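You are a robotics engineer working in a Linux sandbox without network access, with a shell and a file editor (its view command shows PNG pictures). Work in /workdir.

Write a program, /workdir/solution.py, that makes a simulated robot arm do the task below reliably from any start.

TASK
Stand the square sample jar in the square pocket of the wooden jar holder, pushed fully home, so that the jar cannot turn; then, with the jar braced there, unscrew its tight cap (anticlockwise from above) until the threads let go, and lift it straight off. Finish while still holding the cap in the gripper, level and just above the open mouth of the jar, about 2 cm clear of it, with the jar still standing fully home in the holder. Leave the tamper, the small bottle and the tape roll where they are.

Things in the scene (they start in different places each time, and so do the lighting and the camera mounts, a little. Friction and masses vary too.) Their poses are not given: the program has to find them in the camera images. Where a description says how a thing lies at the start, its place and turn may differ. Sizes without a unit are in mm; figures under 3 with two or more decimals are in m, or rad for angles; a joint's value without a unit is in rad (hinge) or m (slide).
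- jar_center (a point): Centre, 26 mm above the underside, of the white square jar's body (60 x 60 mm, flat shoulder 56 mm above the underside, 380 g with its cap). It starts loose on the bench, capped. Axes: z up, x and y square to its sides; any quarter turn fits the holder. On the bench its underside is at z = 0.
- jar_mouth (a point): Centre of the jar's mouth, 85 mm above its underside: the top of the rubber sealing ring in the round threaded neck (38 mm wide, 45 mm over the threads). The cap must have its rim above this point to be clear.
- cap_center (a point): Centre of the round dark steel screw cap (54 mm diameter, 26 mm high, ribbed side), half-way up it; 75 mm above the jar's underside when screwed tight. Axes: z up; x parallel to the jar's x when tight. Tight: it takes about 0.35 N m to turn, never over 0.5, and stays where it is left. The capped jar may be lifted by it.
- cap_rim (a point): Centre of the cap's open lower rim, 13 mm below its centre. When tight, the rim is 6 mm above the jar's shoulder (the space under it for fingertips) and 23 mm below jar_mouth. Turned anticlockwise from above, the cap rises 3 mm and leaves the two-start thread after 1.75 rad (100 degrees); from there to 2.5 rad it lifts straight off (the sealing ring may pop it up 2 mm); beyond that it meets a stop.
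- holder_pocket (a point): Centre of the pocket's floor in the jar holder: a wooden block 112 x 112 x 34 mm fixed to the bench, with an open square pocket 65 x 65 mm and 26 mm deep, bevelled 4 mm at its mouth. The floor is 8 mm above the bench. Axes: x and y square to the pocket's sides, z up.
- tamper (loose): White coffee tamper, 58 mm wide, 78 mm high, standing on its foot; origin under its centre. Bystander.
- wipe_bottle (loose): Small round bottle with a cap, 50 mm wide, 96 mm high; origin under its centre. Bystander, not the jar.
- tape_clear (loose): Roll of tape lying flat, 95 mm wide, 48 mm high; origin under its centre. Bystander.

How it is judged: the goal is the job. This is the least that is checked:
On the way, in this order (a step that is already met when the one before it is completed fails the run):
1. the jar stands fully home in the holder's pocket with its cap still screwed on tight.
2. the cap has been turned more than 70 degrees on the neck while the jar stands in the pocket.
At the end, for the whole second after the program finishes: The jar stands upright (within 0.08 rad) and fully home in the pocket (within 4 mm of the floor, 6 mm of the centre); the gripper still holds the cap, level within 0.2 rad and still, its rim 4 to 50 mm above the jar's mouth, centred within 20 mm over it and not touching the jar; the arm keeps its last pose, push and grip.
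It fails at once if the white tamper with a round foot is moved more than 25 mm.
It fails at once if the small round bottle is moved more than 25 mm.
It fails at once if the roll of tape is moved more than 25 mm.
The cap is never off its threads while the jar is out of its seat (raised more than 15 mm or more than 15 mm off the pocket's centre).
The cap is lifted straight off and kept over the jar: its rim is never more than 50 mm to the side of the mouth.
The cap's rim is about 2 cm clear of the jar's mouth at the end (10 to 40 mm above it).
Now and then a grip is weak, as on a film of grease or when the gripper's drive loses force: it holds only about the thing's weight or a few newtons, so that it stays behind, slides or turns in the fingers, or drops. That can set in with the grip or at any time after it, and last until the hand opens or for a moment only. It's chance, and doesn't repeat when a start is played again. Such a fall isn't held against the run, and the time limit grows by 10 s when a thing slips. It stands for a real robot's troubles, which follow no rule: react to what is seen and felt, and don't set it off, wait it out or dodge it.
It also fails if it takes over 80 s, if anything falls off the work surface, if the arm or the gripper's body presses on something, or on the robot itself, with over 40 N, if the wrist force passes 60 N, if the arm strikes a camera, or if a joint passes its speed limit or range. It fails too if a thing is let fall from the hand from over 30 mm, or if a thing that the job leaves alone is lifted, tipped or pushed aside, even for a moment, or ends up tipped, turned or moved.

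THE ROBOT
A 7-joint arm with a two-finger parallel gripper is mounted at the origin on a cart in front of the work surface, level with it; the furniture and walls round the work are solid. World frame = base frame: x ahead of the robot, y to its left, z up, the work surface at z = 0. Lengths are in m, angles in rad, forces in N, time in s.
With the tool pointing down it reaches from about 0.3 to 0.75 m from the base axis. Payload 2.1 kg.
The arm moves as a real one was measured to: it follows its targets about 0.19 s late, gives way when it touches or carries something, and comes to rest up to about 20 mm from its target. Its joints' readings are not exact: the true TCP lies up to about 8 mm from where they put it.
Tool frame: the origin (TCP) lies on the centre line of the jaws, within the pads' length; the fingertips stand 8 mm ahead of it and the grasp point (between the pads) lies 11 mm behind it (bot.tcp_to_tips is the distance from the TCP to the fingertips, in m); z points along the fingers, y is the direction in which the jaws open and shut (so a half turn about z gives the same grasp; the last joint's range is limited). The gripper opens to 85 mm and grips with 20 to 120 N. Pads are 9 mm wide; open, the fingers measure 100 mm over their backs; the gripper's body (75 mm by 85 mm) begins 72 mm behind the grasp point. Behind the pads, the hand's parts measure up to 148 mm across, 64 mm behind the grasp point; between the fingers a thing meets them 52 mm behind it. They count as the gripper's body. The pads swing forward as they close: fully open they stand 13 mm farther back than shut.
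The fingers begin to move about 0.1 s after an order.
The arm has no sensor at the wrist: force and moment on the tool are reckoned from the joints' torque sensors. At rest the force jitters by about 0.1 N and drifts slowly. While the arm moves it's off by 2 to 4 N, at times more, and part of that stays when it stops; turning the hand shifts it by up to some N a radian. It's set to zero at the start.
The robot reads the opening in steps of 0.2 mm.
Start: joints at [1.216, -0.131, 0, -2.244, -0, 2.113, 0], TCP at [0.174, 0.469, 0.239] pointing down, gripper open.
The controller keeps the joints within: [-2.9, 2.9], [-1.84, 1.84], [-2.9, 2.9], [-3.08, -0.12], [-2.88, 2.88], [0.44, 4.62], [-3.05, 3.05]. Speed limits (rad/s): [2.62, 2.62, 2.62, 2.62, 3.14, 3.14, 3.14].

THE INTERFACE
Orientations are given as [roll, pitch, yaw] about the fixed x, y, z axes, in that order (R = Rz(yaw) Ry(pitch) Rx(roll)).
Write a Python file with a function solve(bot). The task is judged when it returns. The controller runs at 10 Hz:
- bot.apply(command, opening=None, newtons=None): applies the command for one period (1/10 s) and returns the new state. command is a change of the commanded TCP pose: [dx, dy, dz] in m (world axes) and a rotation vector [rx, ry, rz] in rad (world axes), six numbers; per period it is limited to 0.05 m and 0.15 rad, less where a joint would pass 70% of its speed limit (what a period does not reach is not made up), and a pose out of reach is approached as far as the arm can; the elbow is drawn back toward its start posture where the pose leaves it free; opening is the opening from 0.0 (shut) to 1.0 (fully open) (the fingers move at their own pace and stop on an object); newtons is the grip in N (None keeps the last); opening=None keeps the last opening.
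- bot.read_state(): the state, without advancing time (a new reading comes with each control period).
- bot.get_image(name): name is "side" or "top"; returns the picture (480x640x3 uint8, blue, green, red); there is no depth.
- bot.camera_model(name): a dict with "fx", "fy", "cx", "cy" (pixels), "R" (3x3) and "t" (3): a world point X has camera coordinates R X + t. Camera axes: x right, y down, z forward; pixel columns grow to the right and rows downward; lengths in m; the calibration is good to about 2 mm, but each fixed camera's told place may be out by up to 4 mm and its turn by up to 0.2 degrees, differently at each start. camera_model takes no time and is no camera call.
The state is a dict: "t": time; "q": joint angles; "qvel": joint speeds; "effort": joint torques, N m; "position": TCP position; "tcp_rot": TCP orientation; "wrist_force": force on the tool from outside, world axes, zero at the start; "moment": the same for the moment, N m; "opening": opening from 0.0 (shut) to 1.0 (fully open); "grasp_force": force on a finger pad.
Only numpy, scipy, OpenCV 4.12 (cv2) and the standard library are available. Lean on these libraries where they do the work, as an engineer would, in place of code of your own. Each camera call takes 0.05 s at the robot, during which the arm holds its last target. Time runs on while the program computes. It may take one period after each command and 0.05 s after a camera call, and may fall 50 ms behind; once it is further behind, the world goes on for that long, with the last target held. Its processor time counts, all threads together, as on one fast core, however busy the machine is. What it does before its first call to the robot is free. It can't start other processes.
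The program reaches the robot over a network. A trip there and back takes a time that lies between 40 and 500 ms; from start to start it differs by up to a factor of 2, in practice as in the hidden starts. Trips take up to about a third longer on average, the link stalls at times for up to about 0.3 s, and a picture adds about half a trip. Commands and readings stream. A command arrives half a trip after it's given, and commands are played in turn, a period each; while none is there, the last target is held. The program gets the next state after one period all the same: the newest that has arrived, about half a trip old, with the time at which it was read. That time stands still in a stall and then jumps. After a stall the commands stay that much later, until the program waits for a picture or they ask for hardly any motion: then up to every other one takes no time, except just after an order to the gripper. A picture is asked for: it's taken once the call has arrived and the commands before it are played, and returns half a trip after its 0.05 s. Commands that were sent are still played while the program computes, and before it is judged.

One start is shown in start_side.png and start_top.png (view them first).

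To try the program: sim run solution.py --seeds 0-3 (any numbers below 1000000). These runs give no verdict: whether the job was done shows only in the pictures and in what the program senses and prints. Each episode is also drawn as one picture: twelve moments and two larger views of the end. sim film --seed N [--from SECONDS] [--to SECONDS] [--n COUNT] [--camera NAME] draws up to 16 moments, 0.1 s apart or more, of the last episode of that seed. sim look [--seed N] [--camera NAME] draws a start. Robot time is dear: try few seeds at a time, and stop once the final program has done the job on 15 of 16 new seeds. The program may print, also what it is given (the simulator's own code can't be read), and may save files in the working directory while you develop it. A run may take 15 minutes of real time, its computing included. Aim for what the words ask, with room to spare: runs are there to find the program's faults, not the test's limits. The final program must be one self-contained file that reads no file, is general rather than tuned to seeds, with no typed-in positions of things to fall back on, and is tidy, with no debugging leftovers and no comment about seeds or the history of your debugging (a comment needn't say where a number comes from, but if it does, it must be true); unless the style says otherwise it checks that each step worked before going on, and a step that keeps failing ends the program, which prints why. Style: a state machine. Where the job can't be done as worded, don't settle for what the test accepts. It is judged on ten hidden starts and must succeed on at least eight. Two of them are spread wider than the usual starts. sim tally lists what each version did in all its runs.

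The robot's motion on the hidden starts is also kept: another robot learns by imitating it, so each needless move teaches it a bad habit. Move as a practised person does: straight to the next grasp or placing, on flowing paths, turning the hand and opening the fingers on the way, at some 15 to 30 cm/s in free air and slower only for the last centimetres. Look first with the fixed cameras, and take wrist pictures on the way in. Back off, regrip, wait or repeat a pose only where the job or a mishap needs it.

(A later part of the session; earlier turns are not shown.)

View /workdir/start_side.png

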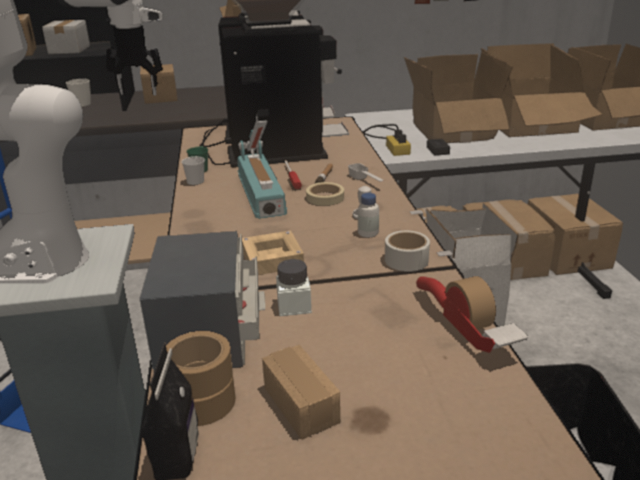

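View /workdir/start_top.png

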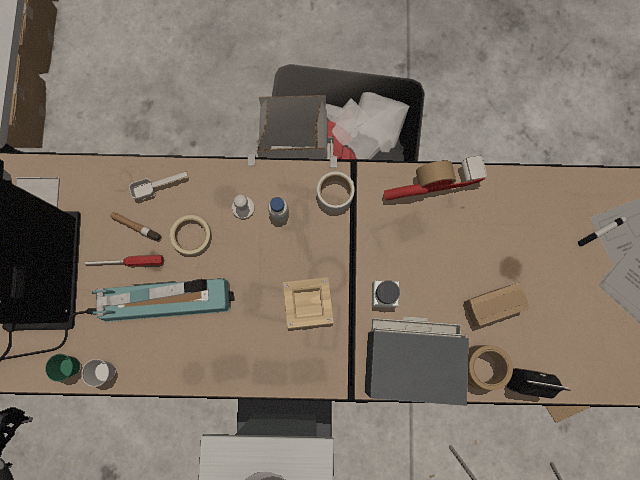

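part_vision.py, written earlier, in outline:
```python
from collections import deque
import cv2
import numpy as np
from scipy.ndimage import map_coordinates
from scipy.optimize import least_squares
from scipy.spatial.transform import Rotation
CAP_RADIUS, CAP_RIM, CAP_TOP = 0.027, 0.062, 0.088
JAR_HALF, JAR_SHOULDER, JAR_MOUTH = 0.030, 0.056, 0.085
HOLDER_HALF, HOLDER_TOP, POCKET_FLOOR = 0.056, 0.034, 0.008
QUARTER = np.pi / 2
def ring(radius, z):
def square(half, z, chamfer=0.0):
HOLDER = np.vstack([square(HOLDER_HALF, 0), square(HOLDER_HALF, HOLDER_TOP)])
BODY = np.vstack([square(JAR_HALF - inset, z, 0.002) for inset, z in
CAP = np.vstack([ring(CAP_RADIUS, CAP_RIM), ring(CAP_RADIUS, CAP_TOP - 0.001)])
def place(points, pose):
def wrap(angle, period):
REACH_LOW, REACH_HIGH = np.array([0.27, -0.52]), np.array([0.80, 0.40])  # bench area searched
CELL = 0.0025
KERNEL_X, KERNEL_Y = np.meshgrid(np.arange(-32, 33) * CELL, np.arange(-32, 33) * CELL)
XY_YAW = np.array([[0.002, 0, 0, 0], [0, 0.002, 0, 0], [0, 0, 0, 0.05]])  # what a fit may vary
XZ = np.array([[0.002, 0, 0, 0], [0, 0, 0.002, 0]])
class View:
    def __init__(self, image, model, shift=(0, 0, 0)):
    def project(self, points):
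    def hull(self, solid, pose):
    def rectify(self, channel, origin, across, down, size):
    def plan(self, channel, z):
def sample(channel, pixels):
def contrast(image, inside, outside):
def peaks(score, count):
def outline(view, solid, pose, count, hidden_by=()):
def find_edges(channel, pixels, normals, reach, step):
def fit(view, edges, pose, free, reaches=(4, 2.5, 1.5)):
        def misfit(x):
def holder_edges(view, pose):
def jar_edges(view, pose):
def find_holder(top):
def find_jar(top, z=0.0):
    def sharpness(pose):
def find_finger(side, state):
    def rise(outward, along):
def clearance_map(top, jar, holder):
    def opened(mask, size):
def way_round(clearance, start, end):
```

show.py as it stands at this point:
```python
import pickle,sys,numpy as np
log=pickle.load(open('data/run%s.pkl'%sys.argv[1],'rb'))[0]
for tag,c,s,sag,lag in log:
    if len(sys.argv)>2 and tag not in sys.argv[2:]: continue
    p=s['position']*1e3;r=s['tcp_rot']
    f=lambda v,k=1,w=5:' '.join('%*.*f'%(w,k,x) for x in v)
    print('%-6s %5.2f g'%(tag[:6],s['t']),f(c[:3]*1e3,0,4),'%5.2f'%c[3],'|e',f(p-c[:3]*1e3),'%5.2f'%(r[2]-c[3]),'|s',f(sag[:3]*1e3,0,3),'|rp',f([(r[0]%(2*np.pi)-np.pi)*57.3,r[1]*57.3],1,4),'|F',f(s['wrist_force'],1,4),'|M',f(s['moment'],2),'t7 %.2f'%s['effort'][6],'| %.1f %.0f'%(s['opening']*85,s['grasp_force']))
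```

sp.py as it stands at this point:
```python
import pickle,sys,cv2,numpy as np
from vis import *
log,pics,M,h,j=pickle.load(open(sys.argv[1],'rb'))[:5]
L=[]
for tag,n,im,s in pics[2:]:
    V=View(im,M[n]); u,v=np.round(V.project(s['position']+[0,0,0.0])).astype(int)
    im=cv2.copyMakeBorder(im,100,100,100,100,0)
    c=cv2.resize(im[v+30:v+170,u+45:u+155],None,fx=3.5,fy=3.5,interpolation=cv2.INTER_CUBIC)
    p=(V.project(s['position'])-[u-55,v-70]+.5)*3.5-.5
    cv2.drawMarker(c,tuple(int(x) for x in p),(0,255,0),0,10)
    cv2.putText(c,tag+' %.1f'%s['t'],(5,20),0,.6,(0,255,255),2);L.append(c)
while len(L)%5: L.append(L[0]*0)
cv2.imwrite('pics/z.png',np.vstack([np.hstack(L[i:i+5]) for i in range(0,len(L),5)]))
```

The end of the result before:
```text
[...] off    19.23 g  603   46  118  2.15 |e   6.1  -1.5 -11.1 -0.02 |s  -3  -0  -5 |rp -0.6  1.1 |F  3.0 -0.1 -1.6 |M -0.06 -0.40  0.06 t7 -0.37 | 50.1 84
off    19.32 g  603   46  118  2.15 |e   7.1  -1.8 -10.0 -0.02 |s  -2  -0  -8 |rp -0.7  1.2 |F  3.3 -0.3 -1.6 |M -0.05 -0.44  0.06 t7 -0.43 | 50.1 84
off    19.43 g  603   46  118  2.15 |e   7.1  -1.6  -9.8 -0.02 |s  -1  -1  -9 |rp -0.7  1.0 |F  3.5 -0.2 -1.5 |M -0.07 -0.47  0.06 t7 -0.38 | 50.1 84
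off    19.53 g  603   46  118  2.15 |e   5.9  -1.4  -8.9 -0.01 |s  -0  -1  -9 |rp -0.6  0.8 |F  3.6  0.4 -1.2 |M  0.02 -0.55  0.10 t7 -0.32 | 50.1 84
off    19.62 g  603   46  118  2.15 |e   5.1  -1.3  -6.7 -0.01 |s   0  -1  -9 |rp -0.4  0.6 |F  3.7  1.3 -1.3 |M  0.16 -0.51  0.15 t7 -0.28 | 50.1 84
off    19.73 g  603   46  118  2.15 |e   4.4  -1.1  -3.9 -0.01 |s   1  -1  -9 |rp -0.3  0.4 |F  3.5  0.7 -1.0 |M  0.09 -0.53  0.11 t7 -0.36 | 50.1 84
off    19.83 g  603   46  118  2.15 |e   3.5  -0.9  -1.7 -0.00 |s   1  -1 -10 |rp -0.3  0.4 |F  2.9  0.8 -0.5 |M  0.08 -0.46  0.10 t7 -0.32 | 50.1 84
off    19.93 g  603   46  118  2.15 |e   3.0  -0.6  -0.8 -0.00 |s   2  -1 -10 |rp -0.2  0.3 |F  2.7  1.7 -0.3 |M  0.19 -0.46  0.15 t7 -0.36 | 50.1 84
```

```bash
cd /workdir; python3 show.py 5 | tail -n +38; cat > sp.py <<'E'
import pickle,sys,cv2,numpy as np
from part_vision import *
L=[]
for seed in sys.argv[1:]:
  log,pics,M=pickle.load(open('data/run%s.pkl'%seed,'rb'))[:3]
  for tag,n,im,s in pics[2:]:
    V=View(im,M[n]); u,v=np.round(V.project(s['position']+[0,0,-0.02])).astype(int)
    if n=='top': c=cv2.resize(im[120:440,200:520],(384,384))
    else:
        im=cv2.copyMakeBorder(im,100,100,100,100,0)
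        c=cv2.resize(im[v+52:v+148,u+52:u+148],None,fx=4,fy=4,interpolation=cv2.INTER_CUBIC); c=(255*(c/255.)**.7).astype(np.uint8)
    cv2.putText(c,seed+' '+tag+' %.1f'%s['t'],(5,20),0,.6,(0,255,255),2);L.append(c)
while len(L)%5: L.append(L[0]*0)
cv2.imwrite('pics/z.png',np.vstack([np.hstack(L[i:i+5]) for i in range(0,len(L),5)]))
E
python3 sp.py 4 5
```

View /workdir/pics/z.png

```text
reach   4.38 g  508 -388  131 -0.08 |e -20.4  40.7  34.9  0.00 |s  -2  -2   1 |rp -0.9 -1.4 |F  2.9 -1.8  2.4 |M -0.01 -0.63 -0.32 t7 -0.71 | 85.1 0
reach   4.48 g  508 -389  123 -0.08 |e -14.3  26.7  32.5 -0.00 |s  -2  -2   1 |rp -1.2 -1.0 |F  3.5  0.3  1.9 |M  0.55 -0.87 -0.63 t7 -1.07 | 85.1 0
reach   4.58 g  509 -390  116 -0.08 |e  -9.5  15.2  28.1 -0.00 |s  -3  -2   1 |rp -1.3 -0.6 |F  4.2 -3.0  1.9 |M -0.40 -1.03 -0.39 t7 -0.80 | 85.1 0
reach   4.67 g  509 -390  110 -0.08 |e  -6.7   8.4  23.2 -0.00 |s  -3  -2   0 |rp -1.2 -0.1 |F  4.4 -2.3  1.3 |M -0.26 -1.15 -0.50 t7 -0.90 | 85.1 0
reach   4.78 g  509 -390  107 -0.08 |e  -4.9   4.8  15.6 -0.01 |s  -4  -1  -0 |rp -1.0  0.5 |F  4.7 -2.5  0.2 |M -0.51 -1.43 -0.57 t7 -1.04 | 85.1 0
reach   4.88 g  509 -390  105 -0.08 |e  -4.1   4.6   9.6 -0.00 |s  -5  -0  -0 |rp -0.7  0.9 |F  3.0 -2.3  0.0 |M -0.50 -0.95 -0.30 t7 -0.72 | 85.1 0
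reach   4.98 g  509 -390  105 -0.08 |e  -3.2   5.6   3.7 -0.00 |s  -5   1  -0 |rp -0.2  1.1 |F  2.4 -1.6  0.6 |M -0.28 -0.66 -0.22 t7 -0.63 | 85.1 0
reach   5.08 g  509 -390  105 -0.08 |e  -2.2   6.2   0.3 -0.00 |s  -6   2  -1 |rp  0.2  1.1 |F  3.0 -0.2  1.3 |M  0.25 -0.73 -0.47 t7 -0.90 | 85.1 0
reach   5.17 g  509 -390  105 -0.08 |e  -1.2   6.2  -1.1 -0.00 |s  -6   3  -1 |rp  0.5  0.9 |F  3.1 -0.6  1.6 |M  0.13 -0.77 -0.46 t7 -0.90 | 85.1 0
descen  5.58 g  509 -390  104 -0.08 |e   1.4   3.0  -0.3 -0.01 |s  -6   4  -2 |rp  1.1  0.1 |F  4.2 -1.9 -0.2 |M -0.58 -1.31 -0.56 t7 -0.89 | 85.1 0
descen  5.67 g  509 -390  100 -0.08 |e   0.8   3.0   3.5 -0.01 |s  -5   4  -2 |rp  1.1  0.1 |F  4.1 -2.2 -0.3 |M -0.68 -1.33 -0.55 t7 -0.89 | 85.1 0
descen  5.78 g  510 -390   95 -0.08 |e   0.5   3.3   8.5 -0.01 |s  -5   5  -2 |rp  1.0  0.1 |F  4.2 -2.4  0.3 |M -0.65 -1.28 -0.52 t7 -0.81 | 85.1 0
descen  5.88 g  510 -390   89 -0.08 |e   0.7   3.0  13.7 -0.00 |s  -4   5  -2 |rp  0.9  0.0 |F  3.9 -2.0  0.6 |M -0.51 -1.14 -0.47 t7 -0.59 | 85.1 0
descen  5.98 g  510 -390   84 -0.08 |e   1.3   2.1  18.9  0.00 |s  -4   6  -2 |rp  0.7 -0.1 |F  4.1 -1.3  0.9 |M -0.29 -1.21 -0.59 t7 -0.62 | 85.1 0
descen  6.08 g  510 -390   78 -0.08 |e   2.0   0.9  22.6  0.01 |s  -3   6  -2 |rp  0.5 -0.2 |F  4.7 -1.4  0.6 |M -0.38 -1.42 -0.66 t7 -0.65 | 85.1 0
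descen  6.18 g  510 -390   72 -0.08 |e   2.6  -0.2  23.4  0.01 |s  -3   5  -2 |rp  0.3 -0.2 |F  3.4 -2.1  0.9 |M -0.47 -0.95 -0.35 t7 -0.22 | 85.1 0
descen  6.28 g  510 -390   70 -0.08 |e   2.8  -1.0  20.2  0.01 |s  -3   5  -2 |rp  0.3 -0.2 |F  3.4 -1.8  0.0 |M -0.58 -1.07 -0.38 t7 -0.14 | 85.1 0
descen  6.38 g  510 -390   69 -0.08 |e   2.8  -1.7  14.3  0.02 |s  -2   5  -2 |rp  0.2 -0.2 |F  3.7 -1.5  0.8 |M -0.25 -1.03 -0.48 t7 -0.16 | 85.1 0
settle  6.48 g  510 -390   69 -0.08 |e   2.6  -2.2   8.2  0.02 |s  -2   5  -2 |rp  0.2 -0.1 |F  4.4 -0.4  0.7 |M  0.10 -1.25 -0.73 t7 -0.25 | 85.1 0
settle  6.58 g  510 -390   69 -0.08 |e   2.2  -2.5   3.9  0.02 |s  -2   4  -2 |rp  0.2  0.0 |F  3.9 -0.7  0.6 |M -0.01 -1.08 -0.59 t7 -0.15 | 85.1 0
settle  6.68 g  510 -390   69 -0.08 |e   2.0  -2.5   1.4  0.02 |s  -1   4  -2 |rp  0.1  0.1 |F  4.5 -1.9  0.5 |M -0.43 -1.32 -0.57 t7 -0.09 | 85.1 0
settle  6.78 g  510 -390   69 -0.08 |e   2.1  -2.5   0.8  0.02 |s  -1   3  -2 |rp  0.1  0.1 |F  4.6 -2.1  0.8 |M -0.46 -1.33 -0.56 t7 -0.11 | 85.1 0
settle  6.88 g  510 -390   69 -0.08 |e   2.3  -2.6   0.5  0.01 |s  -1   3  -2 |rp  0.0  0.1 |F  4.2 -2.2  0.8 |M -0.48 -1.23 -0.50 t7 -0.06 | 85.1 0
settle  6.98 g  510 -390   69 -0.08 |e   2.5  -2.6   0.2  0.01 |s  -0   3  -2 |rp  0.0  0.1 |F  4.1 -1.9  0.4 |M -0.42 -1.23 -0.52 t7 -0.06 | 85.1 0
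settle  7.08 g  510 -390   69 -0.08 |e   2.7  -2.6  -0.2  0.01 |s   0   2  -2 |rp -0.0  0.1 |F  3.9 -2.1  0.2 |M -0.53 -1.15 -0.43 t7 0.00 | 85.1 0
settle  7.18 g  510 -390   69 -0.08 |e   2.7  -2.5  -0.9  0.01 |s   1   2  -2 |rp -0.0  0.1 |F  3.6 -2.4  0.2 |M -0.69 -1.13 -0.37 t7 0.04 | 85.1 0
settle  7.28 g  510 -390   69 -0.08 |e   2.5  -2.3  -1.6  0.00 |s   1   1  -2 |rp -0.0  0.1 |F  3.3 -2.9 -0.1 |M -0.82 -1.06 -0.28 t7 0.17 | 85.1 0
settle  7.38 g  510 -390   69 -0.08 |e   2.3  -2.3  -2.2  0.00 |s   2   1  -3 |rp -0.0  0.1 |F  3.4 -2.8 -0.0 |M -0.83 -1.07 -0.29 t7 0.17 | 85.1 0
settle  7.48 g  510 -390   69 -0.08 |e   2.1  -2.2  -2.7  0.00 |s   2   1  -3 |rp -0.0  0.1 |F  3.3 -2.4  0.0 |M -0.73 -1.04 -0.30 t7 0.16 | 85.1 0
settle  7.58 g  510 -390   69 -0.08 |e   2.0  -2.2  -3.1  0.00 |s   2   0  -4 |rp -0.0  0.1 |F  3.3 -2.5 -0.2 |M -0.77 -1.08 -0.31 t7 0.11 | 85.1 0
settle  7.68 g  510 -390   69 -0.08 |e   2.0  -2.1  -3.4  0.00 |s   2  -0  -4 |rp -0.0  0.1 |F  3.1 -2.6 -0.4 |M -0.80 -1.03 -0.27 t7 0.18 | 85.1 0
settle  7.78 g  510 -390   69 -0.08 |e   1.9  -2.0  -3.4  0.00 |s   3  -0  -5 |rp -0.0  0.1 |F  3.0 -2.6 -0.3 |M -0.79 -1.00 -0.26 t7 0.26 | 85.1 0
settle  7.88 g  510 -390   69 -0.08 |e   1.7  -1.7  -3.0  0.00 |s   3  -1  -6 |rp -0.0  0.1 |F  3.1 -2.6 -0.7 |M -0.90 -1.01 -0.23 t7 0.20 | 85.1 0
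grip    7.98 g  510 -390   69 -0.08 |e   1.5  -1.4  -2.4  0.00 |s   3  -1  -6 |rp -0.0  0.1 |F  2.9 -2.4 -0.9 |M -0.85 -1.02 -0.25 t7 0.19 | 85.1 0
grip    8.07 g  510 -390   69 -0.08 |e   1.3  -1.1  -1.7  0.00 |s   3  -1  -6 |rp  0.0  0.0 |F  3.0 -2.3 -0.6 |M -0.77 -1.00 -0.27 t7 0.12 | 85.1 0
grip    8.18 g  510 -390   69 -0.08 |e   1.0  -0.8  -1.0  0.00 |s   3  -1  -6 |rp  0.0  0.0 |F  2.7 -2.0 -0.6 |M -0.62 -0.90 -0.26 t7 0.17 | 82.6 0
grip    8.28 g  510 -390   69 -0.08 |e   0.7  -0.5  -0.3 -0.00 |s   3  -1  -6 |rp  0.0 -0.0 |F  2.6 -2.0 -1.0 |M -0.72 -0.93 -0.25 t7 0.24 | 66.7 0
grip    8.38 g  510 -390   69 -0.08 |e   1.1  -3.1   1.7 -0.00 |s   3  -1  -6 |rp -0.3 -0.2 |F  1.7  1.2  7.1 |M  0.31 -0.76 -0.40 t7 0.03 | 52.2 46
grip    8.47 g  510 -390   69 -0.08 |e   0.8  -1.9   2.3 -0.00 |s   3  -1  -6 |rp -0.2 -0.3 |F  4.5 -0.2  2.5 |M -0.27 -1.58 -0.58 t7 -0.08 | 50.9 85
carry   8.88 g  511 -390   71 -0.08 |e   0.8  -1.6   1.0  0.00 |s   3  -1 -10 |rp -0.2 -0.3 |F  4.5 -1.6  1.0 |M -0.63 -1.38 -0.60 t7 -0.12 | 50.9 85
carry   8.97 g  511 -390   76 -0.08 |e   0.7  -1.5  -4.0  0.00 |s   3  -1 -14 |rp -0.2 -0.3 |F  4.4 -1.7  1.0 |M -0.66 -1.37 -0.60 t7 -0.24 | 50.9 85
carry   9.07 g  511 -391   86 -0.08 |e   0.4  -1.4 -13.9  0.00 |s   3  -1 -18 |rp -0.3 -0.3 |F  4.7 -1.9 -0.6 |M -0.64 -1.45 -0.62 t7 -0.21 | 50.9 85
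carry   9.17 g  512 -388   99 -0.08 |e  -0.8  -3.6 -27.0  0.00 |s   3  -1 -18 |rp -0.3 -0.3 |F  4.3 -1.3 -2.9 |M -0.39 -1.34 -0.65 t7 -0.19 | 50.9 84
carry   9.28 g  516 -381  111 -0.07 |e  -3.6 -11.4 -38.2 -0.00 |s   3  -1 -18 |rp -0.3 -0.4 |F  4.2 -1.1 -4.1 |M -0.13 -1.24 -0.64 t7 -0.22 | 50.9 84
carry   9.36 g  521 -365  120 -0.07 |e  -8.4 -27.2 -42.6 -0.00 |s   3  -1 -18 |rp -0.5 -0.6 |F  4.2 -1.6 -3.8 |M -0.22 -1.11 -0.54 t7 -0.11 | 50.9 84
carry   9.47 g  529 -344  124 -0.07 |e -15.1 -46.9 -35.4 -0.01 |s   3  -1 -18 |rp -0.5 -0.7 |F  2.6 -2.4 -4.6 |M -0.55 -0.87 -0.33 t7 0.12 | 50.9 84
carry   9.57 g  537 -321  126 -0.07 |e -21.1 -65.5 -23.4 -0.01 |s   3  -1 -18 |rp -0.4 -0.8 |F  2.0 -3.3 -4.5 |M -0.90 -0.75 -0.21 t7 0.28 | 50.9 84
carry   9.67 g  545 -297  127 -0.06 |e -24.5 -80.7 -11.5 -0.01 |s   3  -1 -18 |rp -0.3 -0.9 |F  2.7 -2.9 -3.6 |M -0.66 -0.95 -0.41 t7 0.04 | 50.9 84
carry   9.78 g  554 -273  127 -0.06 |e -23.7 -87.3  -0.6 -0.02 |s   3  -1 -18 |rp -0.3 -1.2 |F  2.9 -3.2 -2.5 |M -0.58 -0.92 -0.41 t7 0.06 | 50.9 84
carry   9.88 g  562 -250  128 -0.06 |e -22.0 -88.0   4.0 -0.02 |s   4  -1 -17 |rp -0.3 -1.3 |F  2.4 -3.0 -3.0 |M -0.73 -0.74 -0.20 t7 0.22 | 50.9 84
carry   9.97 g  570 -226  128 -0.05 |e -21.0 -84.4   4.8 -0.01 |s   4  -1 -17 |rp -0.1 -1.1 |F  4.0 -2.2 -4.2 |M -0.77 -1.26 -0.43 t7 0.00 | 50.9 84
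carry  10.07 g  578 -203  128 -0.05 |e -21.0 -80.4   4.0 -0.01 |s   5  -2 -17 |rp  0.1 -0.7 |F  3.4 -1.9 -5.1 |M -0.77 -1.19 -0.36 t7 0.07 | 50.9 84
carry  10.18 g  587 -179  128 -0.05 |e -22.0 -78.0   3.1 -0.01 |s   5  -2 -16 |rp  0.2 -0.4 |F  3.1 -2.4 -4.4 |M -0.86 -0.99 -0.21 t7 0.23 | 50.9 84
carry  10.28 g  595 -156  128 -0.04 |e -23.3 -76.7   2.5 -0.01 |s   5  -2 -16 |rp  0.3 -0.2 |F  3.5 -2.3 -4.6 |M -0.72 -1.16 -0.37 t7 0.02 | 50.9 84
carry  10.37 g  602 -135  128 -0.04 |e -24.5 -76.2   2.2 -0.01 |s   6  -2 -16 |rp  0.3 -0.1 |F  3.2 -2.3 -3.6 |M -0.60 -0.95 -0.30 t7 0.16 | 50.9 84
carry  10.47 g  608 -117  128 -0.04 |e -22.9 -68.4   2.1 -0.01 |s   6  -2 -16 |rp  0.3  0.0 |F  3.5 -0.8 -4.0 |M -0.25 -1.11 -0.51 t7 -0.07 | 50.9 84
carry  10.57 g  613 -103  128 -0.04 |e -20.8 -58.8   2.2 -0.01 |s   6  -2 -16 |rp  0.3  0.0 |F  4.1 -2.9 -5.0 |M -1.04 -1.39 -0.34 t7 0.19 | 50.9 84
carry  10.67 g  617  -91  128 -0.04 |e -19.5 -49.3   2.3 -0.01 |s   6  -2 -16 |rp  0.3  0.0 |F  3.8 -1.6 -3.2 |M -0.44 -1.08 -0.36 t7 0.02 | 50.9 84
carry  10.78 g  621  -81  127 -0.04 |e -18.0 -36.8   3.0 -0.01 |s   5  -2 -15 |rp  0.2  0.0 |F  2.1 -1.8 -1.8 |M -0.23 -0.33 -0.01 t7 0.43 | 50.9 84
carry  10.87 g  623  -74  126 -0.03 |e -17.6 -28.3   4.6 -0.00 |s   5  -2 -15 |rp  0.2  0.0 |F  3.0 -1.3 -2.6 |M -0.25 -0.74 -0.23 t7 0.22 | 50.9 84
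carry  10.97 g  624  -71  123 -0.03 |e -16.4 -17.8   7.6 -0.00 |s   4  -1 -15 |rp  0.1  0.0 |F  3.2 -1.2 -3.7 |M -0.41 -0.95 -0.31 t7 0.13 | 50.9 84
carry  11.07 g  624  -70  119 -0.03 |e -14.9  -9.1  11.6 -0.00 |s   2  -1 -15 |rp  0.1 -0.0 |F  4.1 -1.7 -4.0 |M -0.60 -1.25 -0.40 t7 -0.07 | 50.9 84
carry  11.17 g  624  -70  116 -0.03 |e -13.3  -2.7  15.3  0.00 |s   1  -0 -14 |rp  0.0 -0.1 |F  3.4 -1.4 -4.4 |M -0.64 -1.15 -0.34 t7 0.11 | 50.9 84
carry  11.28 g  624  -70  114 -0.03 |e -11.9   2.4  16.6  0.00 |s  -1   1 -13 |rp  0.0 -0.1 |F  4.1 -1.9 -3.8 |M -0.67 -1.20 -0.33 t7 0.02 | 50.9 84
carry  11.37 g  624  -70  113 -0.03 |e -11.3   4.2  15.3  0.00 |s  -2   3 -12 |rp  0.0  0.1 |F  4.3 -1.4 -5.0 |M -0.67 -1.52 -0.52 t7 -0.05 | 50.9 84
carry  11.47 g  624  -70  113 -0.03 |e -10.8   4.2  11.8  0.00 |s  -3   3 -13 |rp  0.1  0.3 |F  3.7 -1.0 -3.6 |M -0.31 -1.16 -0.48 t7 -0.08 | 50.9 84
insert 11.56 g  624  -70  110 -0.03 |e -10.1   3.5  11.2  0.00 |s  -4   3 -13 |rp  0.1  0.5 |F  3.8 -0.7 -4.2 |M -0.22 -1.24 -0.56 t7 -0.19 | 50.9 84
insert 11.67 g  624  -70  107 -0.03 |e  -8.9   1.7  10.7 -0.00 |s  -5   3 -13 |rp  0.1  0.7 |F  3.1 -0.5 -3.3 |M  0.01 -0.87 -0.44 t7 -0.22 | 50.9 84
insert 11.77 g  624  -70  104 -0.03 |e  -7.4   0.1  11.9 -0.00 |s  -6   1 -13 |rp  0.1  0.8 |F  1.5 -1.0 -3.8 |M -0.22 -0.48 -0.12 t7 0.10 | 50.9 84
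insert 11.88 g  624  -70  101 -0.03 |e  -6.2  -0.8  13.7 -0.01 |s  -8   2 -13 |rp  0.1  0.8 |F  1.4 -1.5 -3.5 |M -0.28 -0.40 -0.07 t7 0.25 | 50.9 84
insert 11.97 g  624  -70   98 -0.03 |e  -5.4  -0.7  15.2 -0.01 |s  -8   2 -13 |rp  0.0  0.7 |F  1.6 -0.8 -2.8 |M -0.04 -0.41 -0.18 t7 0.16 | 50.9 84
insert 12.07 g  624  -70   95 -0.03 |e  -4.3   0.1  15.9 -0.00 |s  -8   2 -13 |rp -0.0  0.6 |F  2.1 -1.1 -3.9 |M -0.33 -0.70 -0.20 t7 0.03 | 50.9 84
insert 12.18 g  624  -70   92 -0.03 |e  -3.1   0.8  16.1 -0.00 |s  -9   3 -13 |rp -0.0  0.5 |F  2.6 -1.5 -4.2 |M -0.47 -0.85 -0.22 t7 0.00 | 50.9 84
insert 12.28 g  624  -70   89 -0.03 |e  -1.8   0.8  16.0 -0.00 |s  -8   2 -13 |rp -0.1  0.3 |F  2.8 -2.3  0.8 |M -0.72 -0.74 -0.15 t7 0.08 | 50.9 85
insert 12.38 g  624  -70   86 -0.03 |e  -0.7   0.4  18.7 -0.00 |s  -8   3 -13 |rp -0.1  0.1 |F  0.8 -1.2 -0.1 |M -0.31 -0.17 -0.08 t7 0.12 | 50.9 85
insert 12.47 g  624  -70   83 -0.03 |e  -0.5   0.3  21.6 -0.00 |s  -8   3 -13 |rp -0.2  0.1 |F  1.2 -1.0  0.3 |M -0.28 -0.29 -0.15 t7 0.05 | 50.9 85
insert 12.56 g  624  -70   80 -0.03 |e   0.3   0.1  24.2 -0.00 |s  -8   3 -13 |rp -0.2 -0.1 |F  0.6 -1.5  1.4 |M -0.41 -0.01  0.06 t7 0.22 | 50.9 85
insert 12.68 g  624  -70   77 -0.03 |e   1.8  -0.3  26.5 -0.00 |s  -8   3 -13 |rp -0.3 -0.3 |F  1.3 -2.2  3.9 |M -0.52 -0.08  0.10 t7 0.20 | 50.9 85
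insert 12.77 g  624  -70   74 -0.03 |e   2.8  -0.5  29.0 -0.00 |s  -8   3 -13 |rp -0.3 -0.5 |F  0.7 -1.7  5.3 |M -0.26  0.13  0.11 t7 0.26 | 50.9 85
insert 12.88 g  624  -70   74 -0.03 |e   3.7  -0.8  28.5 -0.00 |s  -8   3 -13 |rp -0.4 -0.7 |F  1.1 -1.2  6.4 |M -0.12  0.07  0.05 t7 0.14 | 50.9 85
insert 12.97 g  624  -70   74 -0.03 |e   4.8  -1.1  27.8 -0.00 |s  -8   3 -13 |rp -0.4 -0.9 |F  2.1 -1.6  7.2 |M -0.21 -0.26 -0.05 t7 0.06 | 50.9 85
insert 13.07 g  624  -70   74 -0.03 |e   6.2  -1.6  26.9 -0.00 |s  -8   3 -13 |rp -0.5 -1.1 |F  2.7 -1.6  7.6 |M -0.30 -0.42 -0.04 t7 0.07 | 50.9 85
insert 13.18 g  624  -70   74 -0.03 |e   7.0  -1.8  26.5 -0.00 |s  -8   3 -13 |rp -0.5 -1.3 |F  2.3 -2.3  7.1 |M -0.51 -0.35  0.08 t7 0.20 | 50.9 85
insert 13.27 g  624  -70   74 -0.03 |e   7.2  -1.8  26.4 -0.00 |s  -8   3 -13 |rp -0.5 -1.3 |F  2.5 -2.2  6.9 |M -0.57 -0.44  0.05 t7 0.23 | 50.9 85
```

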